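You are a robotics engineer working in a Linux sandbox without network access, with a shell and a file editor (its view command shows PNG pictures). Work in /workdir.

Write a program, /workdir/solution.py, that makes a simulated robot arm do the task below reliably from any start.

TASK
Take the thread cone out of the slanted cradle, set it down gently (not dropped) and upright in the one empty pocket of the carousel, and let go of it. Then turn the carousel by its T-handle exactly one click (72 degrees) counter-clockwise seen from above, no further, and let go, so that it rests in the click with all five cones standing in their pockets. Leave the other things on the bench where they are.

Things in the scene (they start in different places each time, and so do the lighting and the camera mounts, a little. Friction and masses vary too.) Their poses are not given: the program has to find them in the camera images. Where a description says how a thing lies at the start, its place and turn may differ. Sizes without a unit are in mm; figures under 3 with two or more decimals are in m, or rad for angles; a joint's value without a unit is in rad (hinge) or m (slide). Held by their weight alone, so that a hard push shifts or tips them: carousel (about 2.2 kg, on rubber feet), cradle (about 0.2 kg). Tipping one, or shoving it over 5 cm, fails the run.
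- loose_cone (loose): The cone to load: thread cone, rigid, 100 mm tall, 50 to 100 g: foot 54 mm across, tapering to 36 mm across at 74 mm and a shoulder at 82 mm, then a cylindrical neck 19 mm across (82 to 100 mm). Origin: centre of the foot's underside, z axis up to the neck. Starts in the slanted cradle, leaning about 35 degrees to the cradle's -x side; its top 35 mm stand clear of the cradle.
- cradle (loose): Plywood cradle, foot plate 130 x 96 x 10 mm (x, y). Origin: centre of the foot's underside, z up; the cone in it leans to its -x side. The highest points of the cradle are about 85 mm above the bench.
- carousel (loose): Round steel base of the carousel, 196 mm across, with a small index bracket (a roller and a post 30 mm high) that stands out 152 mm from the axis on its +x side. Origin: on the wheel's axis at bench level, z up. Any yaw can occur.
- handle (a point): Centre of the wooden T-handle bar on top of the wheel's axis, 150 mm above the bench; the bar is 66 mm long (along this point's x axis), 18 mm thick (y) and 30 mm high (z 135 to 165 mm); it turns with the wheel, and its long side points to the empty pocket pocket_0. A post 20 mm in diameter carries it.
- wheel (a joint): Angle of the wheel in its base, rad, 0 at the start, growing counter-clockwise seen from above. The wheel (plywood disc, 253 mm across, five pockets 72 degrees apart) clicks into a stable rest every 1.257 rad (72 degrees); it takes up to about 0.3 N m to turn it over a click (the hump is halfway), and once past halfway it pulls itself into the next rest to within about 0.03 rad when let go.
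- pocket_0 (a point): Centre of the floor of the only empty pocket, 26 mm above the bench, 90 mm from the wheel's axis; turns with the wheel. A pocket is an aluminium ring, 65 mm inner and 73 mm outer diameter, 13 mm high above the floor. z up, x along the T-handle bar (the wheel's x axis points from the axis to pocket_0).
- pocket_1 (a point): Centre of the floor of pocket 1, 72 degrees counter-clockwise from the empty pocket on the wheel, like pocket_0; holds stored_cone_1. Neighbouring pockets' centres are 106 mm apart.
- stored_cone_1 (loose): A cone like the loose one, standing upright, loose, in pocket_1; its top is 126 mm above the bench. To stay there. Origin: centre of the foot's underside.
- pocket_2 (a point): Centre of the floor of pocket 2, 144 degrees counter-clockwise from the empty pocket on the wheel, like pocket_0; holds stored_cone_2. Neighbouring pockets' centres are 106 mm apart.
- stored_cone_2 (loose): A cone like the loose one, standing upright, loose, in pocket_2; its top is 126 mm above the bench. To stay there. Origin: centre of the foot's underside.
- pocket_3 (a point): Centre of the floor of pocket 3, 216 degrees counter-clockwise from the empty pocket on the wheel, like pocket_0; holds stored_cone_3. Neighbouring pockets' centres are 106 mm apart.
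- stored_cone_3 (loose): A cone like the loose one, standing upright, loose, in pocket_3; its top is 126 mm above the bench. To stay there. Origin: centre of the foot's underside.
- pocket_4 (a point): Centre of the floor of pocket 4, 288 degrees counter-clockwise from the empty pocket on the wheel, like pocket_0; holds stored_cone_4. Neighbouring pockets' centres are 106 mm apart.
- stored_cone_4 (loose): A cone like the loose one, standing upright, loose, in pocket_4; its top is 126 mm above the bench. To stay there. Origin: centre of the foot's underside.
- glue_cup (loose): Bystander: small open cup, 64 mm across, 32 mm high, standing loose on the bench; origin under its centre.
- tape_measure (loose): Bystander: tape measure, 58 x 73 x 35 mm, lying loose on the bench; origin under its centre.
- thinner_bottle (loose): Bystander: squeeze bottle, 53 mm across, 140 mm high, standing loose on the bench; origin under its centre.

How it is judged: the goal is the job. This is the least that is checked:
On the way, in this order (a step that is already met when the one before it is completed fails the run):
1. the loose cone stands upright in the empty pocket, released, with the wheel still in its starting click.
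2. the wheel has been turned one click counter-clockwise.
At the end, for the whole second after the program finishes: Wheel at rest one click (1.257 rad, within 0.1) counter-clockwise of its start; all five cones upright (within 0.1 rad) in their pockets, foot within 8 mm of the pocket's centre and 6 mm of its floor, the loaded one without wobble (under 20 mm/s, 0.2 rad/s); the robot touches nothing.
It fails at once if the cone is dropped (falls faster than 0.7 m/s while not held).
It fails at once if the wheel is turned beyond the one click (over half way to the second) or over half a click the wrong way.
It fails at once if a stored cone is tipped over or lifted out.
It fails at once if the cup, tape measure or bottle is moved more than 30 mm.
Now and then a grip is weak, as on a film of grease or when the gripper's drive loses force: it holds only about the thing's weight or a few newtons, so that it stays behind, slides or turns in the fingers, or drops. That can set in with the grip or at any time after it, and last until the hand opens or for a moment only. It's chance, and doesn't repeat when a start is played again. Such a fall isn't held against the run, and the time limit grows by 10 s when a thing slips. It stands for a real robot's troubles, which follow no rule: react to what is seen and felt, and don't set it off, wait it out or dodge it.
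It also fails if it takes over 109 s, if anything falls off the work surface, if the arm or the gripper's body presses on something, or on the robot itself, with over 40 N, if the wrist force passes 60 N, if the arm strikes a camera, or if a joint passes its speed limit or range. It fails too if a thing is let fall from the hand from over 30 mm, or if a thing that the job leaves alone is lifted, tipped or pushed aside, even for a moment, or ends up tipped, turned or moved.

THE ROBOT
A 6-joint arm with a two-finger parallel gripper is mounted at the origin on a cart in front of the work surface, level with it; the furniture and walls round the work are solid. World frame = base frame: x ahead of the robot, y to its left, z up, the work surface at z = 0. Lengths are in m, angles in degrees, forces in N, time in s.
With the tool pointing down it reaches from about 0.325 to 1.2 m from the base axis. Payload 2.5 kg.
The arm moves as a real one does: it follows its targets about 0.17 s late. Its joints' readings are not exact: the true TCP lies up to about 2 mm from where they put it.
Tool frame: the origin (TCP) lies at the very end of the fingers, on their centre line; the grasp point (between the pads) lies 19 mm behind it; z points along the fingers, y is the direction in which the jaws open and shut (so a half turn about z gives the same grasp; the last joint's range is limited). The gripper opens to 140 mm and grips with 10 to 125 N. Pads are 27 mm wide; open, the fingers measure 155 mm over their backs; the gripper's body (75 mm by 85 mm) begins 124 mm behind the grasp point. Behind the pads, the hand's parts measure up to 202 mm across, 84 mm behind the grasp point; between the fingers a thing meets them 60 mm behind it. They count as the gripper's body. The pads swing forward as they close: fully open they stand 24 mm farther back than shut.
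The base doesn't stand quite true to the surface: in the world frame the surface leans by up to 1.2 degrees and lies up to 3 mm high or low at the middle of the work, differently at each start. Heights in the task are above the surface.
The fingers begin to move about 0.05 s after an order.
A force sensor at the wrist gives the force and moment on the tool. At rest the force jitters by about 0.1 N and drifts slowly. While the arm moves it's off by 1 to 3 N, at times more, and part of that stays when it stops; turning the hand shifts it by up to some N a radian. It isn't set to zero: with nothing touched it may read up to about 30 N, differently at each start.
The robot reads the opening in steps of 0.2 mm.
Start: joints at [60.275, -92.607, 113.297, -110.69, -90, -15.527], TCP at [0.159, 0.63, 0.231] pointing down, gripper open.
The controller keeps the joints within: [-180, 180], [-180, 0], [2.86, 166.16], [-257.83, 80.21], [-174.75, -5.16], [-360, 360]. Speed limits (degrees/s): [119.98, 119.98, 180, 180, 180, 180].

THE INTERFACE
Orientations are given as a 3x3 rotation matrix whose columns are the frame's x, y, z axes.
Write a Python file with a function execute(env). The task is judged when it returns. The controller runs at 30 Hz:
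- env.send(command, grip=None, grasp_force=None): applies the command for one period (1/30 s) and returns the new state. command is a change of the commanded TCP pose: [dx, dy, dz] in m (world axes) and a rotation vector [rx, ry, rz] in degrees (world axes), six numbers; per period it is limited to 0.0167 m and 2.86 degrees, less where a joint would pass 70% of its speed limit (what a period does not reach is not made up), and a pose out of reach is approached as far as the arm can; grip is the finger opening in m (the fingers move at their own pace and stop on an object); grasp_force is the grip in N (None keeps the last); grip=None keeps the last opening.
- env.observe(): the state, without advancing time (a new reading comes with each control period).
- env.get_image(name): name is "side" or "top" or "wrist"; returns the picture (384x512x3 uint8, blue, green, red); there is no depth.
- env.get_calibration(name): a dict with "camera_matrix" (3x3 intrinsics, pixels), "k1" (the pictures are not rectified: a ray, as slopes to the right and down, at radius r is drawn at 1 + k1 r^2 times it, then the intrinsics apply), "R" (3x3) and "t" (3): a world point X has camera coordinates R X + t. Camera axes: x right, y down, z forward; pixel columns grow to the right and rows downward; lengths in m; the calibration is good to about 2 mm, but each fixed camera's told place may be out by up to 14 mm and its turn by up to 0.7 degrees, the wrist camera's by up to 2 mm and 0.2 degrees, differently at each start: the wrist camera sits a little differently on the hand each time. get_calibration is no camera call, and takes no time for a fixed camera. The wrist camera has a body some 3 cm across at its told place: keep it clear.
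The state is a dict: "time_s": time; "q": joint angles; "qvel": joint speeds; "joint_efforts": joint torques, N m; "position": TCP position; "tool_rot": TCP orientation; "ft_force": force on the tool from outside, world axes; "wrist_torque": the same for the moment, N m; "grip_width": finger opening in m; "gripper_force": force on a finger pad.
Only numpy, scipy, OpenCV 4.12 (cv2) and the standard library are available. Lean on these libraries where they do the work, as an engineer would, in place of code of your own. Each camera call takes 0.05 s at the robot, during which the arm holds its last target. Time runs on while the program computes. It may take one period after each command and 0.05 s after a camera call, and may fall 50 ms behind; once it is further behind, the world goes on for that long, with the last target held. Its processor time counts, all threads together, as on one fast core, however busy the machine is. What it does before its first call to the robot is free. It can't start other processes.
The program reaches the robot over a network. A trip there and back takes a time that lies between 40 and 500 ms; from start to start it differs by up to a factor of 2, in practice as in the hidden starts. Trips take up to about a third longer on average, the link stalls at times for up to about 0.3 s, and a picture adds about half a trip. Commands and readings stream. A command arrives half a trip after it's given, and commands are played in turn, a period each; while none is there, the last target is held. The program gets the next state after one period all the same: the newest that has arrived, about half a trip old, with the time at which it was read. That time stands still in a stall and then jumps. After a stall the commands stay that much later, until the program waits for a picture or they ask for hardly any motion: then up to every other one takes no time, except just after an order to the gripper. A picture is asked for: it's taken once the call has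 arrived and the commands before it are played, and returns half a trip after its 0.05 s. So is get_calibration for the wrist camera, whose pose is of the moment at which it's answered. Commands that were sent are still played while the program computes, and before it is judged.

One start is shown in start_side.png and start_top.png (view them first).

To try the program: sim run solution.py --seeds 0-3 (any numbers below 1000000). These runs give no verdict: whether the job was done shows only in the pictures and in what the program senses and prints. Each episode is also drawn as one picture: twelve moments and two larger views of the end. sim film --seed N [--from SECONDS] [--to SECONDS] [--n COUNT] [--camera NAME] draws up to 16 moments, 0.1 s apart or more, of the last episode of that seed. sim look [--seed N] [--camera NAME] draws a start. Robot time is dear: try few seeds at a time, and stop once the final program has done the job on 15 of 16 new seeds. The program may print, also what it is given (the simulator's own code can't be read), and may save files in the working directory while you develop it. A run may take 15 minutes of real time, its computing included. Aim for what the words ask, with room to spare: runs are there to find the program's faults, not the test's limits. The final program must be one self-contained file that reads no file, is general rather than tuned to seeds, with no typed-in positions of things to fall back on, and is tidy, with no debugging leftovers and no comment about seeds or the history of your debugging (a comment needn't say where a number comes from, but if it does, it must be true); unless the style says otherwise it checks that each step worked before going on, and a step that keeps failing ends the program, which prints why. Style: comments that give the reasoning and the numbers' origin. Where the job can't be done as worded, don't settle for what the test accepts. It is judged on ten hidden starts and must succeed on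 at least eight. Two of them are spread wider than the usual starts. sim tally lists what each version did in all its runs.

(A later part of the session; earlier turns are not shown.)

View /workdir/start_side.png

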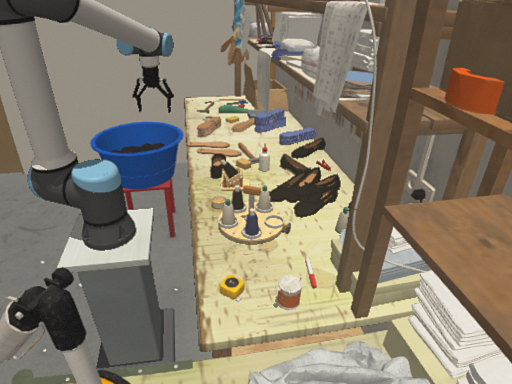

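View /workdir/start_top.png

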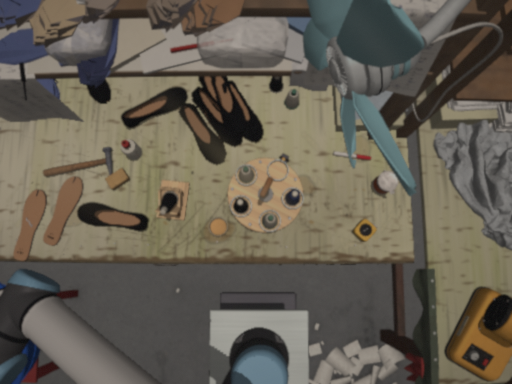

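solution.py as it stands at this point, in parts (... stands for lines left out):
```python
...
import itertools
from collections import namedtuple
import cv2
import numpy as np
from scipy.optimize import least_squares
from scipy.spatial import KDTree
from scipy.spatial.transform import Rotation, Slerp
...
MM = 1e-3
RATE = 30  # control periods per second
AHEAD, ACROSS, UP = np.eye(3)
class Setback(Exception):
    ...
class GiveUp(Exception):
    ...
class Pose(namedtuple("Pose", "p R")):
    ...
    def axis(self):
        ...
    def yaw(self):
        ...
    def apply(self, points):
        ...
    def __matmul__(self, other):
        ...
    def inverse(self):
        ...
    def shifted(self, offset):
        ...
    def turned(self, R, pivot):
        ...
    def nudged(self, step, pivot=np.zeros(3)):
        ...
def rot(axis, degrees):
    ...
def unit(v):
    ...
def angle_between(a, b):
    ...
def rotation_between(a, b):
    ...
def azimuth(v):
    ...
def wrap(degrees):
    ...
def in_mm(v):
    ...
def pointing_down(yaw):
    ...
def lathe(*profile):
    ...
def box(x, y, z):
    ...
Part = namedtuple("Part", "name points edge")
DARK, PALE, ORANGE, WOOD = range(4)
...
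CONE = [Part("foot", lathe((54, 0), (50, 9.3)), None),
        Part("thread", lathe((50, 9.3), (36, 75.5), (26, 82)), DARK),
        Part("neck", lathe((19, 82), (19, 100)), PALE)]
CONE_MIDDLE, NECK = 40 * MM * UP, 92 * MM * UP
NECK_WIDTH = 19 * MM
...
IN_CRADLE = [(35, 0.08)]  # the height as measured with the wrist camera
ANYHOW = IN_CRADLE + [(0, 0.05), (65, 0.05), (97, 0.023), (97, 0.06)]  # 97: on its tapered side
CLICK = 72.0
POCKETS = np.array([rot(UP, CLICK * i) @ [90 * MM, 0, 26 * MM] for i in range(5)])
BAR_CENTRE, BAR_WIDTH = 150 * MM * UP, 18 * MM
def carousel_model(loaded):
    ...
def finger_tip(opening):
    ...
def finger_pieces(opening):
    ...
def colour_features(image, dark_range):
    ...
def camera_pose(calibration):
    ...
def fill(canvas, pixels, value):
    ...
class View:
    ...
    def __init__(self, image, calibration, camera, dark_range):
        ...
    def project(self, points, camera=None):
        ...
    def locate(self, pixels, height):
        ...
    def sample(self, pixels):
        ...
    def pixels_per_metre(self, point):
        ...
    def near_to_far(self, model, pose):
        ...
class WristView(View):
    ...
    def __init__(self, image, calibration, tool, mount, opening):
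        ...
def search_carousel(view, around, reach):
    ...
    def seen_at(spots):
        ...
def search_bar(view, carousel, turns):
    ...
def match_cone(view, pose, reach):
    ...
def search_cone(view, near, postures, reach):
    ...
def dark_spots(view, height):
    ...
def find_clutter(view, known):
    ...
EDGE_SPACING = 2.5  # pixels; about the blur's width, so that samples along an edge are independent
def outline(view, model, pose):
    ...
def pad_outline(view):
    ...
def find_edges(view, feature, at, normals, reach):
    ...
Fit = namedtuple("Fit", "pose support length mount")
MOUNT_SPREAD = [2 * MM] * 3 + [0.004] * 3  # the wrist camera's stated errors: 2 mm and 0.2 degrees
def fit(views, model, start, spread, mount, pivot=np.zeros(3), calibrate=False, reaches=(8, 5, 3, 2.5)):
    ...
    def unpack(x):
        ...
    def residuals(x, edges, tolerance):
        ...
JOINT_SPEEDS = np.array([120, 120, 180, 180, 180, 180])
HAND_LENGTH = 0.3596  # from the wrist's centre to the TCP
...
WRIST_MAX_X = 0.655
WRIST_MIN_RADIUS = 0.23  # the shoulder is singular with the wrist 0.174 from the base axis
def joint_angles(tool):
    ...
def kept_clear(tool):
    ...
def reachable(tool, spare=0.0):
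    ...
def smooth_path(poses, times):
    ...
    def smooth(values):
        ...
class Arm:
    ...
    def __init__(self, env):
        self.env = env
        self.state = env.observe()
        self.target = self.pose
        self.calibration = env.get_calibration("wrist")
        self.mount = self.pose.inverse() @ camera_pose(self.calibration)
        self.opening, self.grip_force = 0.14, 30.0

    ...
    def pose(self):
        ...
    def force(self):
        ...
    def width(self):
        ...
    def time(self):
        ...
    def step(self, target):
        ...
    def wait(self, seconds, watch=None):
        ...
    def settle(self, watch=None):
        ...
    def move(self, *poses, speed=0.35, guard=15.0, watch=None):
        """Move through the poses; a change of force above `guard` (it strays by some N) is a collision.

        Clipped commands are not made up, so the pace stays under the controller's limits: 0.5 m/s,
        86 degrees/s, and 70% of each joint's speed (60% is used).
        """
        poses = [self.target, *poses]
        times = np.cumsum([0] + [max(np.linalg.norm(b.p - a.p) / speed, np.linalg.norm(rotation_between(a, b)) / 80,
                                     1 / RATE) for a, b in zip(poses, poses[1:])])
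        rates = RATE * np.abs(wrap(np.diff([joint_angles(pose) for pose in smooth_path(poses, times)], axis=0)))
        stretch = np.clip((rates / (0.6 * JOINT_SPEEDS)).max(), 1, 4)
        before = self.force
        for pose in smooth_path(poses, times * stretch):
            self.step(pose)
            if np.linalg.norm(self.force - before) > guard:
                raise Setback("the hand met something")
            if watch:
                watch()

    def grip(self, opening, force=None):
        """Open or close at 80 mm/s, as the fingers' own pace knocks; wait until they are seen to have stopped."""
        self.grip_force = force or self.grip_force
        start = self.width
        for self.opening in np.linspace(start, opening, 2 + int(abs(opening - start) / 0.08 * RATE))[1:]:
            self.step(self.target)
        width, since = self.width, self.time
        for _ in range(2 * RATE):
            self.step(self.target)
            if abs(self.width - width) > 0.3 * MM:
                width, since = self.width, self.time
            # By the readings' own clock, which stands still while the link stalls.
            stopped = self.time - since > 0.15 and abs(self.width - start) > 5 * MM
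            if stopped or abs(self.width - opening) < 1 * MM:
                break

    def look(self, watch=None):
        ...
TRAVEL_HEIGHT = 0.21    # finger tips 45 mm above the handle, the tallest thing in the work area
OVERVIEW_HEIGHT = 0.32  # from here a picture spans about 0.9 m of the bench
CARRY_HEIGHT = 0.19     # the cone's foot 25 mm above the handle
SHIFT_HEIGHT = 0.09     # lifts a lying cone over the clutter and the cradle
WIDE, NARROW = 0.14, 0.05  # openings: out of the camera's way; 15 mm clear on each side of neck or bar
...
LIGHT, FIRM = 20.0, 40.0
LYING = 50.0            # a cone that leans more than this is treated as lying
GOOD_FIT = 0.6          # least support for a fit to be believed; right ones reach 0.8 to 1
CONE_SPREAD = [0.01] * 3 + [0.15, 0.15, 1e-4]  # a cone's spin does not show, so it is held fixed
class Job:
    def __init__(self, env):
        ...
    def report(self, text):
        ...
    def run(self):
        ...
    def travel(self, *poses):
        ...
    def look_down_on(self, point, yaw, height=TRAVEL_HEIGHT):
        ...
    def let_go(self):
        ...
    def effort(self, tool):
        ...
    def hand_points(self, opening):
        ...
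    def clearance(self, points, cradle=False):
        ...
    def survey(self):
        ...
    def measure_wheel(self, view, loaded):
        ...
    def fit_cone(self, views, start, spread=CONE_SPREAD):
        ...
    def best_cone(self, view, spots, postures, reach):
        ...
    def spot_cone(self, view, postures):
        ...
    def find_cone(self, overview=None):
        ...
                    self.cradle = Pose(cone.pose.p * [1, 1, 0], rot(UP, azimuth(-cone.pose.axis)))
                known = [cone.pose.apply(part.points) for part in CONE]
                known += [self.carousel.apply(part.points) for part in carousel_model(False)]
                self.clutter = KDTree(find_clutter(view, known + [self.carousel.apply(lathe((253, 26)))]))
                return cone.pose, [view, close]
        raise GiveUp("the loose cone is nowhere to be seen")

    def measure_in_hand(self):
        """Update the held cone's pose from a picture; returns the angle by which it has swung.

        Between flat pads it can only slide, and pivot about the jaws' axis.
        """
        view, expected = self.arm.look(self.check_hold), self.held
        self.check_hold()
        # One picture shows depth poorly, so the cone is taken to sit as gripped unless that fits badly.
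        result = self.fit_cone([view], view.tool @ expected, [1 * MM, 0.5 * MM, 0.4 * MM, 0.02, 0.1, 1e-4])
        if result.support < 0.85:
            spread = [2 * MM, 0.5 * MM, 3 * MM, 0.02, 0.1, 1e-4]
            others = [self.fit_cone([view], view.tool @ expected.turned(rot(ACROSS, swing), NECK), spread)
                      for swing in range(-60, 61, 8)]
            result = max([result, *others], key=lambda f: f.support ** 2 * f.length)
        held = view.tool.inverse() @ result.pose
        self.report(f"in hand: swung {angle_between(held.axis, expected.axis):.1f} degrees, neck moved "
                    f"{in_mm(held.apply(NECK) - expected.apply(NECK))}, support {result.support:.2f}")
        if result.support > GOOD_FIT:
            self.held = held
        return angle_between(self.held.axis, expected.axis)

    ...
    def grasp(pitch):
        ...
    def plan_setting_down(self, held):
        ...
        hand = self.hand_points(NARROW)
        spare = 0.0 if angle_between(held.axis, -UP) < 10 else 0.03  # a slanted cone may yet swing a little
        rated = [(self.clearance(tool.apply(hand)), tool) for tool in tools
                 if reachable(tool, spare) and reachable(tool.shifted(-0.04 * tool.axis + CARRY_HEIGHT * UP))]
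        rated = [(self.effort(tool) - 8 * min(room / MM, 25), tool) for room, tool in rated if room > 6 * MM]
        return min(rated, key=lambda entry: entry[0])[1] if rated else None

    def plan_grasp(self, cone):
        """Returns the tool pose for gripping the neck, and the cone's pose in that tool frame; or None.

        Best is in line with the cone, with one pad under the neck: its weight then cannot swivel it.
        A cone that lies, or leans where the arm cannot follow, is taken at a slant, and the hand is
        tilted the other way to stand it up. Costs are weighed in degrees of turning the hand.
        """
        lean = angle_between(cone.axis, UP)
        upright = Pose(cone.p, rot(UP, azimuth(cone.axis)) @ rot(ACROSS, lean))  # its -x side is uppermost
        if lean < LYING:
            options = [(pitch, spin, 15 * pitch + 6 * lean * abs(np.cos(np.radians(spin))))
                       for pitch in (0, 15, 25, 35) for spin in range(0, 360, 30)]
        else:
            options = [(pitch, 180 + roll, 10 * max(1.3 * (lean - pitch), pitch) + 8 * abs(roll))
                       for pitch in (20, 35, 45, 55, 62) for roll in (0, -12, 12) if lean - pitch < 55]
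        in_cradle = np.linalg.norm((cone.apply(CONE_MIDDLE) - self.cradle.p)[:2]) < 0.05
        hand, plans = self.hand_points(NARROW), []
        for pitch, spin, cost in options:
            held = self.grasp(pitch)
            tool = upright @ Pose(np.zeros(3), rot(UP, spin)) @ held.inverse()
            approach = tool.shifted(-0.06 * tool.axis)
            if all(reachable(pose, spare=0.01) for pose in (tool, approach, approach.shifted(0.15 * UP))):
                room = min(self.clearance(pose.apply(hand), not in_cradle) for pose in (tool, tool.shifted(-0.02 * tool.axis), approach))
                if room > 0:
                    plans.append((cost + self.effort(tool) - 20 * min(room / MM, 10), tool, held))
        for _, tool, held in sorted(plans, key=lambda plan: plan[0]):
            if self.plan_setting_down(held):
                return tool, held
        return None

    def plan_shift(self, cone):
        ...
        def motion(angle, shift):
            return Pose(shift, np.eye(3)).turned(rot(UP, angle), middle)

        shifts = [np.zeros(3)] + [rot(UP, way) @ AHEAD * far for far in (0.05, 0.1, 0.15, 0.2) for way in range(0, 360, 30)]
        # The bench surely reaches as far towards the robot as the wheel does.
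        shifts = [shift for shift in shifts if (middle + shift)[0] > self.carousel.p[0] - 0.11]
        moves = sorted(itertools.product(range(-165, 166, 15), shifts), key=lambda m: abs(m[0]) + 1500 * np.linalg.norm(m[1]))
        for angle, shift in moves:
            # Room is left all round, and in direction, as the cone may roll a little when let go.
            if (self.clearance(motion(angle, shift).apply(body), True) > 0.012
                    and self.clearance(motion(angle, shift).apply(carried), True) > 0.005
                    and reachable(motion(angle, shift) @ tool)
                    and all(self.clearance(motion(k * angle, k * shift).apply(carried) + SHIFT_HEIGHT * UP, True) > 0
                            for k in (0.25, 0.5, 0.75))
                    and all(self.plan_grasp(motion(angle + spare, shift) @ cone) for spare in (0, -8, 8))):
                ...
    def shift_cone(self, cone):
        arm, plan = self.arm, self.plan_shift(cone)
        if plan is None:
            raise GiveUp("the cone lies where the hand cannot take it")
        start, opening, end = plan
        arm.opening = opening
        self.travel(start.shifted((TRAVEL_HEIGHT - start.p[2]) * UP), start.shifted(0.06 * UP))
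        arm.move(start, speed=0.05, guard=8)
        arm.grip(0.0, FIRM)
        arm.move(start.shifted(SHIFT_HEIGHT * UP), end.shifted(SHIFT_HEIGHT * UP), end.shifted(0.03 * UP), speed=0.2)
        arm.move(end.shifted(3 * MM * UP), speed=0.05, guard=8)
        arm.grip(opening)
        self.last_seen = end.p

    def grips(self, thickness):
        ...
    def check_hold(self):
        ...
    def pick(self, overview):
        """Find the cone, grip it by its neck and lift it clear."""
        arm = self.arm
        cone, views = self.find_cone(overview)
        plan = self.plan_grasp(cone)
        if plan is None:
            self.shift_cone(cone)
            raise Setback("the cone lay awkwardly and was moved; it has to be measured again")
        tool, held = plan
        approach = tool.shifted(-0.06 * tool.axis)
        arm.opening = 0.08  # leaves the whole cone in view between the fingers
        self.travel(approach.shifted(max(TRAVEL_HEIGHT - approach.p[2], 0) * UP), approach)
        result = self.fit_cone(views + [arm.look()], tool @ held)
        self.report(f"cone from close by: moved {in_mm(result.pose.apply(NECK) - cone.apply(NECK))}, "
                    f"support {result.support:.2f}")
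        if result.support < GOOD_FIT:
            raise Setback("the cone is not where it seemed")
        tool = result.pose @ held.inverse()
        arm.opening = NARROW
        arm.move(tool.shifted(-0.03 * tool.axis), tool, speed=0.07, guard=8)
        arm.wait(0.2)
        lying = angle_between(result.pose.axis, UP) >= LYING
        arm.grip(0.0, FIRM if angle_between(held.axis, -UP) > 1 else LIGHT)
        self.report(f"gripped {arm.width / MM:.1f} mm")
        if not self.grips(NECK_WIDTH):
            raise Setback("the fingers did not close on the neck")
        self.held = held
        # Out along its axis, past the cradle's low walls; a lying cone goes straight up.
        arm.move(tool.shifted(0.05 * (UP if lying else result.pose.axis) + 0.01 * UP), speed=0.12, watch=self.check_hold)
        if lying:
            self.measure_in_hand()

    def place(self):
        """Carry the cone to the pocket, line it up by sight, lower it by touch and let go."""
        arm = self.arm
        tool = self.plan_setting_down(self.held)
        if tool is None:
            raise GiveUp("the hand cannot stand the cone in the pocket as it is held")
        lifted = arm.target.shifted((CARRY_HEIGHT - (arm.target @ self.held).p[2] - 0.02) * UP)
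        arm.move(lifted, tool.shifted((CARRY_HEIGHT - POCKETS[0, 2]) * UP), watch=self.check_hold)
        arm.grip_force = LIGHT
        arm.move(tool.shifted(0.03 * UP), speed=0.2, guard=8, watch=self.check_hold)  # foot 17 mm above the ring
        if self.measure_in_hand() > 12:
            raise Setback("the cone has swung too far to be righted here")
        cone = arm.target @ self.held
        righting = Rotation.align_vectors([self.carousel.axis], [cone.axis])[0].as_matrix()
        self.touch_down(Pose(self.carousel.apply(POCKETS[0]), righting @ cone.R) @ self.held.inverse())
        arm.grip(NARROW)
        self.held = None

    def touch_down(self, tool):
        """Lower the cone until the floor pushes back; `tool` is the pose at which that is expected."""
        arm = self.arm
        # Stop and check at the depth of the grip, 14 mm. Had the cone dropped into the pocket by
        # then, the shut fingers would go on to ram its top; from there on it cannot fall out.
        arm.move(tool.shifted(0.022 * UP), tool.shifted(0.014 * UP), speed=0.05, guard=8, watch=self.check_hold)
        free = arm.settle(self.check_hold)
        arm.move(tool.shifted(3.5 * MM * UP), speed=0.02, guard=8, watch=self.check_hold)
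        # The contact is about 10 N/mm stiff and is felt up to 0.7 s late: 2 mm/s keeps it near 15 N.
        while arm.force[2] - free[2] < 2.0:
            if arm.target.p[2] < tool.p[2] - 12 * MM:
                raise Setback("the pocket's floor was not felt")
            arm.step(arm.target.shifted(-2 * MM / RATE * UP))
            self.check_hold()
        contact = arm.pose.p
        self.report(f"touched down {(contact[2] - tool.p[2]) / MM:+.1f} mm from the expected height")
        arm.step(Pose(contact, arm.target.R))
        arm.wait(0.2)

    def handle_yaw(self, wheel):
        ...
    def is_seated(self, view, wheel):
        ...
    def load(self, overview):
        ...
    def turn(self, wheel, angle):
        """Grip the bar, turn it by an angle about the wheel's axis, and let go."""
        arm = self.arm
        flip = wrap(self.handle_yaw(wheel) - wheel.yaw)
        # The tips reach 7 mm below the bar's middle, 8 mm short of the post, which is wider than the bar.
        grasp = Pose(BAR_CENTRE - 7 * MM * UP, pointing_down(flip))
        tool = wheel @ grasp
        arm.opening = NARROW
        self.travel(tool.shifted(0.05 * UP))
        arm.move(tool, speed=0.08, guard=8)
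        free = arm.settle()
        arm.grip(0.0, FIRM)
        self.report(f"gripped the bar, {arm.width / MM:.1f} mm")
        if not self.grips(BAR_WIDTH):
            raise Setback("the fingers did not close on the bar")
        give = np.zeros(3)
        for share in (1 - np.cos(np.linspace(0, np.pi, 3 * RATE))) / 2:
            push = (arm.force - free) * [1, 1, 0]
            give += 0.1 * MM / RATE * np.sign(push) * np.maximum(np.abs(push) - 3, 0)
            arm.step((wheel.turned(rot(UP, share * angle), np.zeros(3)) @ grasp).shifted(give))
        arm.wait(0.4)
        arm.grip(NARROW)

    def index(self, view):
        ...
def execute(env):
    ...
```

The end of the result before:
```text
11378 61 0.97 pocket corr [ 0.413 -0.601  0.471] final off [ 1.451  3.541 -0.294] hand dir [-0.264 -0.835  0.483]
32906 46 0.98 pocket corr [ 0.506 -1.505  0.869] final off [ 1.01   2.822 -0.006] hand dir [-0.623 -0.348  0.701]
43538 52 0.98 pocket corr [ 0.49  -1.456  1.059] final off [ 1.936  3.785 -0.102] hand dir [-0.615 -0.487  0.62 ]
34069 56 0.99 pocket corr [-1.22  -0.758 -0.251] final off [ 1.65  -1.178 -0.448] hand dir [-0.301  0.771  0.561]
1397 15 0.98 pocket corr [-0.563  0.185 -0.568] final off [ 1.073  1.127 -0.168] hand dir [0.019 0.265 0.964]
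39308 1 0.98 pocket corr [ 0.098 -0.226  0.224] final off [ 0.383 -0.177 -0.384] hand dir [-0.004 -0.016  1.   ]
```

```bash
cd /workdir; python3 - <<'E'
s=open('solution.py').read()
def rep(a,b):
    global s
    assert s.count(a)==1,(s.count(a),a); s=s.replace(a,b)
def block(start,end,new):
    global s
    i=s.index(start);j=s.index(end,i); s=s[:i]+new+s[j:]
rep("        self.opening, self.grip_force = 0.14, 30.0\n","        self.opening, self.grip_force = self.width, None\n        self.unloaded = self.force  # the force reading before the fingers last closed\n")
rep("""        before = self.force
        for pose in smooth_path""","""        # The closing pads press what they grip down; that this load goes on lifting is no collision.
        harmless = np.array([self.force, self.unloaded])
        for pose in smooth_path""")
rep("if np.linalg.norm(self.force - before) > guard:","if np.linalg.norm(self.force - harmless, axis=1).min() > guard:")
rep("""        start = self.width
        for self.opening in np.linspace(start, opening, 2 + int(abs(opening - start) / 0.08 * RATE))[1:]:
""","""        start = self.width
        if opening < start:
            self.unloaded = self.force
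        for order in np.linspace(start, opening, 2 + int(abs(opening - start) / 0.08 * RATE))[1:]:
            self.opening = order
""")
block("        arm.grip(0.0, FIRM)\n        arm.move(start.shifted(SHIFT","    def grips",'''        arm.grip(0.0, LIGHT)
        try:
            arm.move(start.shifted(SHIFT_HEIGHT * UP), end.shifted(SHIFT_HEIGHT * UP), end.shifted(0.03 * UP), speed=0.2)
        except Setback:  # Back to where it lay: it must not be let go in the air.
            end = start
            arm.move(arm.target.shifted(0.03 * UP), end.shifted(SHIFT_HEIGHT * UP), end.shifted(0.03 * UP), guard=np.inf)
        self.last_seen = end.p
        arm.move(end.shifted(3 * MM * UP), speed=0.05, guard=8)
        arm.grip(opening)

''')
rep("def plan_grasp(self, cone):","def plan_grasp(self, cone, least_room=0.0):")
rep("                if room > 0:","                if room > least_room:")
rep("self.plan_grasp(motion(angle + spare, shift) @ cone)","self.plan_grasp(motion(angle + spare, shift) @ cone, 6 * MM)")
rep('''    def measure_in_hand(self):
        """Update the held cone's pose from a picture; returns the angle by which it has swung.''','''    def measure_pocket(self, view):
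        """The pocket's centre from the picture that also shows the held cone, so that the arm's errors cancel."""
        for part in CONE:
            fill(view.hidden, view.project((view.tool @ self.held).apply(part.points)), 1)
        result = fit([view], carousel_model(False), self.carousel, [2 * MM, 2 * MM, MM, 0.002, 0.002, 0.01], self.arm.mount)
        return (result.pose if result.support > GOOD_FIT else self.carousel).apply(POCKETS[0])

    def measure_in_hand(self, view):
        """Update the held cone's pose from a picture; returns the angle by which it has swung.''')
rep("""        view, expected = self.arm.look(self.check_hold), self.held
        self.check_hold()
""","""        self.check_hold()
        expected = self.held
""")
rep("            self.measure_in_hand()\n","            self.measure_in_hand(arm.look(self.check_hold))\n")
rep("        if self.measure_in_hand() > 12:","        view = arm.look(self.check_hold)\n        if self.measure_in_hand(view) > 12:")
rep("Pose(self.carousel.apply(POCKETS[0]), righting @ cone.R)","Pose(self.measure_pocket(view), righting @ cone.R)")
open('solution.py','w').write(s)
E
sed -n '/^class Arm/,$p' solution.py; awk 'length>125{print FILENAME": "FNR": "length}' solution.py
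```

```text
class Arm:
    """Smooth guarded motion, gripping and wrist pictures, over a link that reports late."""

    def __init__(self, env):
        self.env = env
        self.state = env.observe()
        self.target = self.pose
        self.calibration = env.get_calibration("wrist")
        self.mount = self.pose.inverse() @ camera_pose(self.calibration)
        self.opening, self.grip_force = self.width, None
        self.unloaded = self.force  # the force reading before the fingers last closed

    @property
    def pose(self):
        return Pose(np.array(self.state["position"]), np.array(self.state["tool_rot"]))

    @property
    def force(self):
        return np.array(self.state["ft_force"])

    @property
    def width(self):
        return self.state["grip_width"]

    @property
    def time(self):
        return self.state["time_s"]

    def step(self, target):
        command = np.r_[target.p - self.target.p, rotation_between(self.target, target)]
        self.state = self.env.send(command, grip=self.opening, grasp_force=self.grip_force)
        self.target = target

    def wait(self, seconds, watch=None):
        """Hold still; returns the mean force reading of the last few periods."""
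        forces = []
        for _ in range(round(seconds * RATE)):
            self.step(self.target)
            forces.append(self.force)
            if watch:
                watch()
        return np.mean(forces[-4:], axis=0)

    def settle(self, watch=None):
        """Wait until the readings show the arm at rest (at most 2 s); returns the force reading there."""
        for _ in range(20):
            force = self.wait(0.1, watch)
            if np.linalg.norm(self.pose.p - self.target.p) < 0.3 * MM and np.abs(self.state["qvel"]).max() < 0.6:
                break
        return force

    def move(self, *poses, speed=0.35, guard=15.0, watch=None):
        """Move through the poses; a change of force above `guard` (it strays by some N) is a collision.

        Clipped commands are not made up, so the pace stays under the controller's limits: 0.5 m/s,
        86 degrees/s, and 70% of each joint's speed (60% is used).
        """
        poses = [self.target, *poses]
        times = np.cumsum([0] + [max(np.linalg.norm(b.p - a.p) / speed, np.linalg.norm(rotation_between(a, b)) / 80,
                                     1 / RATE) for a, b in zip(poses, poses[1:])])
        rates = RATE * np.abs(wrap(np.diff([joint_angles(pose) for pose in smooth_path(poses, times)], axis=0)))
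        stretch = np.clip((rates / (0.6 * JOINT_SPEEDS)).max(), 1, 4)
        # The closing pads press what they grip down; that this load goes on lifting is no collision.
        harmless = np.array([self.force, self.unloaded])
        for pose in smooth_path(poses, times * stretch):
            self.step(pose)
            if np.linalg.norm(self.force - harmless, axis=1).min() > guard:
                raise Setback("the hand met something")
            if watch:
                watch()

    def grip(self, opening, force=None):
        """Open or close at 80 mm/s, as the fingers' own pace knocks; wait until they are seen to have stopped."""
        self.grip_force = force or self.grip_force
        start = self.width
        if opening < start:
            self.unloaded = self.force
        for order in np.linspace(start, opening, 2 + int(abs(opening - start) / 0.08 * RATE))[1:]:
            self.opening = order
            self.step(self.target)
        width, since = self.width, self.time
        for _ in range(2 * RATE):
            self.step(self.target)
            if abs(self.width - width) > 0.3 * MM:
                width, since = self.width, self.time
            # By the readings' own clock, which stands still while the link stalls.
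            stopped = self.time - since > 0.15 and abs(self.width - start) > 5 * MM
            if stopped or abs(self.width - opening) < 1 * MM:
                break

    def look(self, watch=None):
        """A wrist picture at rest. It is taken after the commands before it, which outlast the arm's lag."""
        for _ in range(3):
            self.wait(0.35, watch)
            image = self.env.get_image("wrist")
            self.state = self.env.observe()
            if np.abs(self.state["qvel"]).max() < 0.8:
                break
        if np.linalg.norm(self.pose.p - self.target.p) > 1 * MM:
            self.target = self.pose  # The controller clipped a command, and it never makes that up.
        return WristView(image, self.calibration, self.pose, self.mount, self.width)


# -------------------------------------------------------------------------------- the job

TRAVEL_HEIGHT = 0.21    # finger tips 45 mm above the handle, the tallest thing in the work area
OVERVIEW_HEIGHT = 0.32  # from here a picture spans about 0.9 m of the bench
CARRY_HEIGHT = 0.19     # the cone's foot 25 mm above the handle
SHIFT_HEIGHT = 0.09     # lifts a lying cone over the clutter and the cradle
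WIDE, NARROW = 0.14, 0.05  # openings: out of the camera's way; 15 mm clear on each side of neck or bar
# Grip forces. LIGHT is 20 times the cone's weight, yet lets the neck slide before the wrist is
# overloaded. FIRM is for moments: 0.3 N m across 27 mm pads takes 11 N.
LIGHT, FIRM = 20.0, 40.0
LYING = 50.0            # a cone that leans more than this is treated as lying
GOOD_FIT = 0.6          # least support for a fit to be believed; right ones reach 0.8 to 1
CONE_SPREAD = [0.01] * 3 + [0.15, 0.15, 1e-4]  # a cone's spin does not show, so it is held fixed


class Job:
    def __init__(self, env):
        self.env = env
        self.arm = Arm(env)
        self.carousel = None   # the wheel's frame as it stood at the start
        self.cradle = None     # the cradle's frame, from how the cone first lay in it
        self.last_seen = None  # where the loose cone was last seen or felt
        self.clutter = None    # search tree of the places where other things lie near it
        self.held = None       # the cone's pose in the tool frame, while it is gripped

    def report(self, text):
        print(f"{self.arm.time:5.1f} s  {text}")

    def run(self):
        view = self.survey()
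        view = self.load(view)
        self.index(view)

    # ---- getting about

    def travel(self, *poses):
        """Go to the poses, first backing out along the fingers and up if the hand is low."""
        here, way_out = self.arm.target, []
        if here.p[2] < TRAVEL_HEIGHT - 0.02:
            backed = here.shifted(-0.04 * here.axis)
            self.arm.move(backed, speed=0.12, guard=np.inf)
            way_out = [backed.shifted(max(TRAVEL_HEIGHT - backed.p[2], 0) * UP)]
        self.arm.move(*way_out, *poses)

    def look_down_on(self, point, yaw, height=TRAVEL_HEIGHT):
        """A picture with the camera straight above a point, and the fingers out of its way."""
        R = pointing_down(yaw)
        self.travel(kept_clear(Pose(np.r_[(point - R @ self.arm.mount.p)[:2], height], R)))
        self.arm.opening = WIDE
        return self.arm.look()

    def let_go(self):
        """If the fingers are shut, open them clear of whatever may be between them."""
        if self.arm.opening == 0:
            self.arm.grip(max(NARROW, self.arm.width + 0.025))

    def effort(self, tool):
        """Cost of turning the hand to a pose; it also favours the middle of the last joint's range."""
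        now = self.arm.state["q"][5]
        turn = wrap(joint_angles(tool)[5] - now)
        return abs(turn) + 0.3 * abs(now + turn)

    def hand_points(self, opening):
        """The corners of the fingers, the gripper's body and the camera, in the tool frame."""
        body = box((-38, 0, 38), (-43, 0, 43), (-143, -190, -243))
        return np.vstack([*finger_pieces(opening), body, box(*[(-20, 20)] * 3) + self.arm.mount.p])

    def clearance(self, points, cradle=False):
        """Least distance from the points to the carousel, the clutter and, if asked, the cradle."""
        # Upright cylinders, as (centre, radius, height): wheel, handle, index bracket, stored cones.
        posts = [(self.carousel.p, 127, 39), (self.carousel.p, 34, 165), (self.carousel.apply(0.137 * AHEAD), 18, 30)]
        for pocket in self.carousel.apply(POCKETS[1:]):
            posts += [(pocket, 27, 70), (pocket, 22, 108), (pocket, 12, 126)]
        heights = points[:, 2] - self.carousel.p[2]
        gaps = [np.maximum(np.linalg.norm((points - centre)[:, :2], axis=1) - radius * MM, heights - height * MM)
                for centre, radius, height in posts]
        if cradle:  # Two boxes, as (x from, x to, half width, height): foot plate, and trough as seen from above.
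            x, y, _ = self.cradle.inverse().apply(points).T / MM
            gaps += [MM * np.max([low - x, x - high, np.abs(y) - half, heights / MM - top], axis=0)
                     for low, high, half, top in ((-65, 65, 48, 10), (-65, 35, 40, 85))]
        # Clutter is taken to be as high as cup and tape measure, and 8 mm wider than its coloured part.
        aside, _ = self.clutter.query(points[:, :2], distance_upper_bound=0.05)
        return np.min(gaps + [np.maximum(aside - 8 * MM, heights - 35 * MM)])

    # ---- measuring

    def survey(self):
        """Measure the carousel, and with it the camera's mount; returns the first, widest picture.

        Errors of the mount turn with the hand and the carousel does not, so pictures at
        different yaws and heights tell them apart.
        """
        calibration = self.env.get_calibration("top")
        # The top picture can be hazy, so here darkness is graded over nearly the whole range.
        top = View(self.env.get_image("top"), calibration, camera_pose(calibration), dark_range=0.7)
        self.carousel = search_carousel(top, top.locate(top.K[:2, 2], 0), 0.35)
        on_the_way = 0.15 * np.sign(self.arm.target.p[1] - self.carousel.p[1]) * ACROSS
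        views = [self.look_down_on(self.carousel.p + on_the_way, 0, OVERVIEW_HEIGHT)]
        for yaws in ((-60, 60), (90, -30)):
            views[1:] = [self.look_down_on(self.carousel.p, yaw) for yaw in yaws]
            start = search_carousel(views[1], self.carousel.p, 0.06)
            start = fit(views[1:2], carousel_model(False), start, [0.01, 0.01, 0.003, 0.01, 0.01, 0.1], self.arm.mount).pose
            result = fit(views, carousel_model(False), start, [0.005] * 3 + [0.012, 0.012, 0.05], self.arm.mount,
                         calibrate=True, reaches=(6, 4, 2.5))
            self.report(f"carousel at {in_mm(result.pose.p)}, yaw {result.pose.yaw:.1f}, support {result.support:.2f}")
            if result.support > GOOD_FIT:
                self.carousel, self.arm.mount = result.pose, result.mount
                return views[0]
        raise GiveUp("the carousel could not be measured")

    def measure_wheel(self, view, loaded):
        """The wheel's frame now, and the angle by which it has turned since the start."""
        start = search_bar(view, self.carousel, np.arange(-45, 130, 2.5))
        result = fit([view], carousel_model(loaded), start, [0.004, 0.004, 3e-4, 0.001, 0.001, 0.05], self.arm.mount)
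        if result.support < GOOD_FIT:
            raise Setback("the wheel could not be measured")
        return result.pose, wrap(result.pose.yaw - self.carousel.yaw)

    def fit_cone(self, views, start, spread=CONE_SPREAD):
        # The arm's own errors make pictures from different poses disagree by a pixel or two.
        reaches = (8, 5, 4) if len(views) > 1 else (8, 5, 3, 2.5)
        return fit(views, CONE, start, spread, self.arm.mount, pivot=NECK, reaches=reaches)

    def best_cone(self, view, spots, postures, reach):
        """The best-fitting cone at any of the spots, or None.

        Shoe tips fit a piece of its outline, so at least 0.17 m must show; end-on, the whole is 0.22 m.
        """
        hits = sorted((hit for spot in spots for hit in search_cone(view, spot, postures, reach)), key=lambda hit: -hit[0])
        fits = [self.fit_cone([view], pose) for score, pose in hits[:6] if score > 0.7]
        fits = [f for f in fits if f.support > 0.7 and f.length > 0.17 * view.pixels_per_metre(f.pose.p)]
        return max(fits, key=lambda f: f.support).pose if fits else None

    def spot_cone(self, view, postures):
        """The loose cone's rough pose in a picture, or None. The stored cones are passed over."""
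        view.camera = view.tool @ self.arm.mount
        stored = view.locate(view.project(self.carousel.apply(POCKETS[1:] + CONE_MIDDLE)), 0.05)
        spots = [spot for spot in dark_spots(view, 0.05) if np.linalg.norm(stored - spot, axis=1).min() > 0.03]
        if self.cradle is not None:  # It fell on the way; cones far off that way are the workshop's own.
            way = np.linspace(self.cradle.p, self.carousel.p, 10)
            spots = [spot for spot in spots if np.linalg.norm(way - spot, axis=1).min() < 0.3]
        return self.best_cone(view, spots[:6], postures, 0.015)

    def find_cone(self, overview=None):
        """Search for the loose cone; returns its pose and the pictures that show it."""
        if self.cradle is None:
            postures, centre = IN_CRADLE, self.carousel.p
            side = 0.3 * np.sign(overview.camera.p[1] - centre[1]) * ACROSS
            offsets = [side, side + 0.12 * AHEAD, side - 0.12 * AHEAD, -0.7 * side]
        else:
            postures, centre = ANYHOW, self.last_seen
            offsets = [np.zeros(3), -0.12 * AHEAD, 0.12 * AHEAD, 0.2 * ACROSS, -0.2 * ACROSS]
        others = (self.look_down_on(centre + offset, 0, OVERVIEW_HEIGHT) for offset in offsets)
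        for view in itertools.chain([overview] if overview else [], others):
            rough = self.spot_cone(view, postures)
            if rough is None:
                continue
            # One picture leaves the distance unsure; a closer one from aside settles it.
            middle = rough.apply(CONE_MIDDLE)
            close = self.look_down_on(middle + 0.08 * unit((middle - view.camera.p) * [1, 1, 0]), self.arm.target.yaw)
            rough = self.best_cone(close, [middle], postures, 0.025) or rough
            cone = self.fit_cone([view, close], rough)
            self.report(f"cone at {in_mm(cone.pose.p)}, leaning {angle_between(cone.pose.axis, UP):.1f} degrees, "
                        f"support {cone.support:.2f}")
            if cone.support > GOOD_FIT:
                self.last_seen = cone.pose.apply(CONE_MIDDLE)
                if self.cradle is None:
                    self.cradle = Pose(cone.pose.p * [1, 1, 0], rot(UP, azimuth(-cone.pose.axis)))
                known = [cone.pose.apply(part.points) for part in CONE]
                known += [self.carousel.apply(part.points) for part in carousel_model(False)]
                self.clutter = KDTree(find_clutter(view, known + [self.carousel.apply(lathe((253, 26)))]))
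                return cone.pose, [view, close]
        raise GiveUp("the loose cone is nowhere to be seen")

    def measure_pocket(self, view):
< truncated lines 279-314 >
...p at the shoulder).
        """
        R = rot(ACROSS, pitch) @ pointing_down(0)
        if pitch == 0:
            return Pose(-R @ (86 * MM * UP), R)
        above = min(4 + 27 * np.sin(np.radians(97 - pitch)) - 17, 8)
        return Pose(13.5 * MM * AHEAD - R @ np.array([above, 0, 84.5]) * MM, R)

    def plan_setting_down(self, held):
        """The tool pose that stands the held cone in the pocket with most room and least turning, or None."""
        tools = [self.carousel @ Pose(POCKETS[0], rot(UP, spin)) @ held.inverse() for spin in range(0, 360, 15)]
        hand = self.hand_points(NARROW)
        spare = 0.0 if angle_between(held.axis, -UP) < 10 else 0.03  # a slanted cone may yet swing a little
        rated = [(self.clearance(tool.apply(hand)), tool) for tool in tools
                 if reachable(tool, spare) and reachable(tool.shifted(-0.04 * tool.axis + CARRY_HEIGHT * UP))]
        rated = [(self.effort(tool) - 8 * min(room / MM, 25), tool) for room, tool in rated if room > 6 * MM]
        return min(rated, key=lambda entry: entry[0])[1] if rated else None

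    def plan_grasp(self, cone, least_room=0.0):
        """Returns the tool pose for gripping the neck, and the cone's pose in that tool frame; or None.

        Best is in line with the cone, with one pad under the neck: its weight then cannot swivel it.
        A cone that lies, or leans where the arm cannot follow, is taken at a slant, and the hand is
        tilted the other way to stand it up. Costs are weighed in degrees of turning the hand.
        """
        lean = angle_between(cone.axis, UP)
        upright = Pose(cone.p, rot(UP, azimuth(cone.axis)) @ rot(ACROSS, lean))  # its -x side is uppermost
        if lean < LYING:
            options = [(pitch, spin, 15 * pitch + 6 * lean * abs(np.cos(np.radians(spin))))
                       for pitch in (0, 15, 25, 35) for spin in range(0, 360, 30)]
        else:
            options = [(pitch, 180 + roll, 10 * max(1.3 * (lean - pitch), pitch) + 8 * abs(roll))
                       for pitch in (20, 35, 45, 55, 62) for roll in (0, -12, 12) if lean - pitch < 55]
        in_cradle = np.linalg.norm((cone.apply(CONE_MIDDLE) - self.cradle.p)[:2]) < 0.05
        hand, plans = self.hand_points(NARROW), []
        for pitch, spin, cost in options:
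            held = self.grasp(pitch)
            tool = upright @ Pose(np.zeros(3), rot(UP, spin)) @ held.inverse()
            approach = tool.shifted(-0.06 * tool.axis)
            if all(reachable(pose, spare=0.01) for pose in (tool, approach, approach.shifted(0.15 * UP))):
                room = min(self.clearance(pose.apply(hand), not in_cradle) for pose in (tool, tool.shifted(-0.02 * tool.axis), approach))
                if room > least_room:
                    plans.append((cost + self.effort(tool) - 20 * min(room / MM, 10), tool, held))
        for _, tool, held in sorted(plans, key=lambda plan: plan[0]):
            if self.plan_setting_down(held):
                return tool, held
        return None

    def plan_shift(self, cone):
        """For a lying cone whose neck is out of the hand's reach: the least move after which it is not.

        Returns the tool pose and opening to take it from above and the tool pose to lay it down, or None.
        """
        middle, body = cone.apply(CONE_MIDDLE), cone.apply(lathe((54, 0), (45, 37), (36, 74), (19, 100))[::3])
        # Best first: across the body near its centre of mass, lower, higher, end to end, across the neck.
        # The tips go 7 mm below the axis, which leaves 8 mm to the bench at the neck.
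        grips = [(Pose(cone.apply(along * MM * UP) + (finger_tip(thickness * MM) - 7) * MM * UP,
                       pointing_down(azimuth(cone.axis) + yaw + flip)), (thickness + 14) * MM)
                 for along, thickness, yaw in ((42, 48, 0), (30, 51, 0), (64, 42, 0), (50, 104, 90), (99, 19, 0))
                 for flip in (0, 180)]
        grips = [(tool, opening) for tool, opening in grips
                 if reachable(tool) and self.clearance(tool.apply(self.hand_points(opening)), True) > 0]
        if not grips or angle_between(cone.axis, UP) < 80:
            return None
        tool, opening = min(grips[:2], key=lambda grip: self.effort(grip[0]))
        carried = np.vstack([body, tool.apply(self.hand_points(opening))])

        def motion(angle, shift):
            return Pose(shift, np.eye(3)).turned(rot(UP, angle), middle)

        shifts = [np.zeros(3)] + [rot(UP, way) @ AHEAD * far for far in (0.05, 0.1, 0.15, 0.2) for way in range(0, 360, 30)]
        # The bench surely reaches as far towards the robot as the wheel does.
        shifts = [shift for shift in shifts if (middle + shift)[0] > self.carousel.p[0] - 0.11]
        moves = sorted(itertools.product(range(-165, 166, 15), shifts), key=lambda m: abs(m[0]) + 1500 * np.linalg.norm(m[1]))
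        for angle, shift in moves:
            # Room is left all round, and in direction, as the cone may roll a little when let go.
            if (self.clearance(motion(angle, shift).apply(body), True) > 0.012
                    and self.clearance(motion(angle, shift).apply(carried), True) > 0.005
                    and reachable(motion(angle, shift) @ tool)
                    and all(self.clearance(motion(k * angle, k * shift).apply(carried) + SHIFT_HEIGHT * UP, True) > 0
                            for k in (0.25, 0.5, 0.75))
                    and all(self.plan_grasp(motion(angle + spare, shift) @ cone, 6 * MM) for spare in (0, -8, 8))):
                return tool, opening, motion(angle, shift) @ tool
        return None

    def shift_cone(self, cone):
        arm, plan = self.arm, self.plan_shift(cone)
        if plan is None:
            raise GiveUp("the cone lies where the hand cannot take it")
        start, opening, end = plan
        arm.opening = opening
        self.travel(start.shifted((TRAVEL_HEIGHT - start.p[2]) * UP), start.shifted(0.06 * UP))
        arm.move(start, speed=0.05, guard=8)
        arm.grip(0.0, LIGHT)
        try:
            arm.move(start.shifted(SHIFT_HEIGHT * UP), end.shifted(SHIFT_HEIGHT * UP), end.shifted(0.03 * UP), speed=0.2)
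        except Setback:  # Back to where it lay: it must not be let go in the air.
            end = start
            arm.move(arm.target.shifted(0.03 * UP), end.shifted(SHIFT_HEIGHT * UP), end.shifted(0.03 * UP), guard=np.inf)
        self.last_seen = end.p
        arm.move(end.shifted(3 * MM * UP), speed=0.05, guard=8)
        arm.grip(opening)

    def grips(self, thickness):
        """Whether the fingers stand on something this thick; under load they read up to 5 mm less."""
        return -8 * MM < self.arm.width - thickness < 3 * MM

    def check_hold(self):
        if self.arm.width < NECK_WIDTH / 2:
            self.held = None
            raise Setback("the cone slipped out of the fingers")
        self.last_seen = self.arm.pose.p

    def pick(self, overview):
        """Find the cone, grip it by its neck and lift it clear."""
        arm = self.arm
        cone, views = self.find_cone(overview)
        plan = self.plan_grasp(cone)
        if plan is None:
            self.shift_cone(cone)
            raise Setback("the cone lay awkwardly and was moved; it has to be measured again")
        tool, held = plan
        approach = tool.shifted(-0.06 * tool.axis)
        arm.opening = 0.08  # leaves the whole cone in view between the fingers
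        self.travel(approach.shifted(max(TRAVEL_HEIGHT - approach.p[2], 0) * UP), approach)
        result = self.fit_cone(views + [arm.look()], tool @ held)
        self.report(f"cone from close by: moved {in_mm(result.pose.apply(NECK) - cone.apply(NECK))}, "
                    f"support {result.support:.2f}")
        if result.support < GOOD_FIT:
            raise Setback("the cone is not where it seemed")
        tool = result.pose @ held.inverse()
        arm.opening = NARROW
        arm.move(tool.shifted(-0.03 * tool.axis), tool, speed=0.07, guard=8)
        arm.wait(0.2)
        lying = angle_between(result.pose.axis, UP) >= LYING
        arm.grip(0.0, FIRM if angle_between(held.axis, -UP) > 1 else LIGHT)
        self.report(f"gripped {arm.width / MM:.1f} mm")
        if not self.grips(NECK_WIDTH):
            raise Setback("the fingers did not close on the neck")
        self.held = held
        # Out along its axis, past the cradle's low walls; a lying cone goes straight up.
        arm.move(tool.shifted(0.05 * (UP if lying else result.pose.axis) + 0.01 * UP), speed=0.12, watch=self.check_hold)
        if lying:
            self.measure_in_hand(arm.look(self.check_hold))

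    def place(self):
        """Carry the cone to the pocket, line it up by sight, lower it by touch and let go."""
        arm = self.arm
        tool = self.plan_setting_down(self.held)
        if tool is None:
            raise GiveUp("the hand cannot stand the cone in the pocket as it is held")
        lifted = arm.target.shifted((CARRY_HEIGHT - (arm.target @ self.held).p[2] - 0.02) * UP)
        arm.move(lifted, tool.shifted((CARRY_HEIGHT - POCKETS[0, 2]) * UP), watch=self.check_hold)
        arm.grip_force = LIGHT
        arm.move(tool.shifted(0.03 * UP), speed=0.2, guard=8, watch=self.check_hold)  # foot 17 mm above the ring
        view = arm.look(self.check_hold)
        if self.measure_in_hand(view) > 12:
            raise Setback("the cone has swung too far to be righted here")
        cone = arm.target @ self.held
        righting = Rotation.align_vectors([self.carousel.axis], [cone.axis])[0].as_matrix()
        self.touch_down(Pose(self.measure_pocket(view), righting @ cone.R) @ self.held.inverse())
        arm.grip(NARROW)
        self.held = None

    def touch_down(self, tool):
        """Lower the cone until the floor pushes back; `tool` is the pose at which that is expected."""
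        arm = self.arm
        # Stop and check at the depth of the grip, 14 mm. Had the cone dropped into the pocket by
        # then, the shut fingers would go on to ram its top; from there on it cannot fall out.
        arm.move(tool.shifted(0.022 * UP), tool.shifted(0.014 * UP), speed=0.05, guard=8, watch=self.check_hold)
        free = arm.settle(self.check_hold)
        arm.move(tool.shifted(3.5 * MM * UP), speed=0.02, guard=8, watch=self.check_hold)
        # The contact is about 10 N/mm stiff and is felt up to 0.7 s late: 2 mm/s keeps it near 15 N.
        while arm.force[2] - free[2] < 2.0:
            if arm.target.p[2] < tool.p[2] - 12 * MM:
                raise Setback("the pocket's floor was not felt")
            arm.step(arm.target.shifted(-2 * MM / RATE * UP))
            self.check_hold()
        contact = arm.pose.p
        self.report(f"touched down {(contact[2] - tool.p[2]) / MM:+.1f} mm from the expected height")
        arm.step(Pose(contact, arm.target.R))
        arm.wait(0.2)

    def handle_yaw(self, wheel):
        """Of the two hand yaws that suit the bar, the one that is less effort."""
        return min((wheel.yaw, wheel.yaw + 180), key=lambda yaw: self.effort(Pose(wheel.p, pointing_down(yaw))))

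    def is_seated(self, view, wheel):
        """Whether the loose cone stands in its pocket.

        The foot has 5.5 mm of play; on the 13 mm ring it would lean by over 13 degrees.
        """
        seat = wheel @ Pose(POCKETS[0], np.eye(3))
        result = fit([view], CONE, seat, [4 * MM, 4 * MM, 1 * MM, 0.1, 0.1, 1e-4], self.arm.mount)
        offset, lean = np.linalg.norm(result.pose.p - seat.p), angle_between(result.pose.axis, seat.axis)
        self.report(f"in the pocket: {offset / MM:.1f} mm off centre, leaning {lean:.1f}, support {result.support:.2f}")
        return result.support > GOOD_FIT and offset < 7.5 * MM and lean < 5.5

    def load(self, overview):
        """Get the cone into the pocket; returns the picture of the wheel that shows it there."""
        for _ in range(5):
            try:
                if self.held is None:
                    self.pick(overview)
                self.place()
            except Setback as setback:
                self.report(setback)
                self.arm.settle()
                if self.held is not None and self.arm.width > NECK_WIDTH / 2:
                    continue  # Still in hand: it must not be let go in the air.
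                self.held = None
                self.let_go()
            finally:
                overview = None
            if np.linalg.norm((self.last_seen - self.carousel.apply(POCKETS[0]))[:2]) < 0.05:
                view = self.look_down_on(self.carousel.p, self.handle_yaw(self.carousel))
                if self.is_seated(view, self.carousel):
                    return view
        raise GiveUp("the cone could not be loaded")

    # ---- turning the wheel

    def turn(self, wheel, angle):
        """Grip the bar, turn it by an angle about the wheel's axis, and let go."""
        arm = self.arm
        flip = wrap(self.handle_yaw(wheel) - wheel.yaw)
        # The tips reach 7 mm below the bar's middle, 8 mm short of the post, which is wider than the bar.
        grasp = Pose(BAR_CENTRE - 7 * MM * UP, pointing_down(flip))
        tool = wheel @ grasp
        arm.opening = NARROW
        self.travel(tool.shifted(0.05 * UP))
        arm.move(tool, speed=0.08, guard=8)
        free = arm.settle()
        arm.grip(0.0, FIRM)
        self.report(f"gripped the bar, {arm.width / MM:.1f} mm")
        if not self.grips(BAR_WIDTH):
            raise Setback("the fingers did not close on the bar")
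        give = np.zeros(3)
        for share in (1 - np.cos(np.linspace(0, np.pi, 3 * RATE))) / 2:
            push = (arm.force - free) * [1, 1, 0]
            give += 0.1 * MM / RATE * np.sign(push) * np.maximum(np.abs(push) - 3, 0)
            arm.step((wheel.turned(rot(UP, share * angle), np.zeros(3)) @ grasp).shifted(give))
        arm.wait(0.4)
        arm.grip(NARROW)

    def index(self, view):
        for attempts_left in (3, 2, 1, 0):
            try:
                wheel, angle = self.measure_wheel(view, loaded=True)
                self.report(f"wheel at {angle:.1f} degrees, base moved {in_mm(wheel.p - self.carousel.p)}")
                if abs(angle - CLICK) < 4:
                    if not self.is_seated(view, wheel):
                        raise GiveUp("the wheel is turned, but the cone no longer stands in its pocket")
                    return
                if attempts_left:
                    self.turn(wheel, CLICK - angle)
            except Setback as setback:
                self.report(setback)
                self.let_go()
            view = self.look_down_on(self.carousel.p, self.arm.target.yaw)
        raise GiveUp("the wheel could not be turned")


def execute(env):
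    job = Job(env)
    try:
        job.run()
        job.report("done: the cone is loaded and the wheel rests one click on")
    except (GiveUp, Setback) as reason:
        job.report(f"stopped: {reason}")
solution.py: 825: 137
solution.py: 858: 126
```

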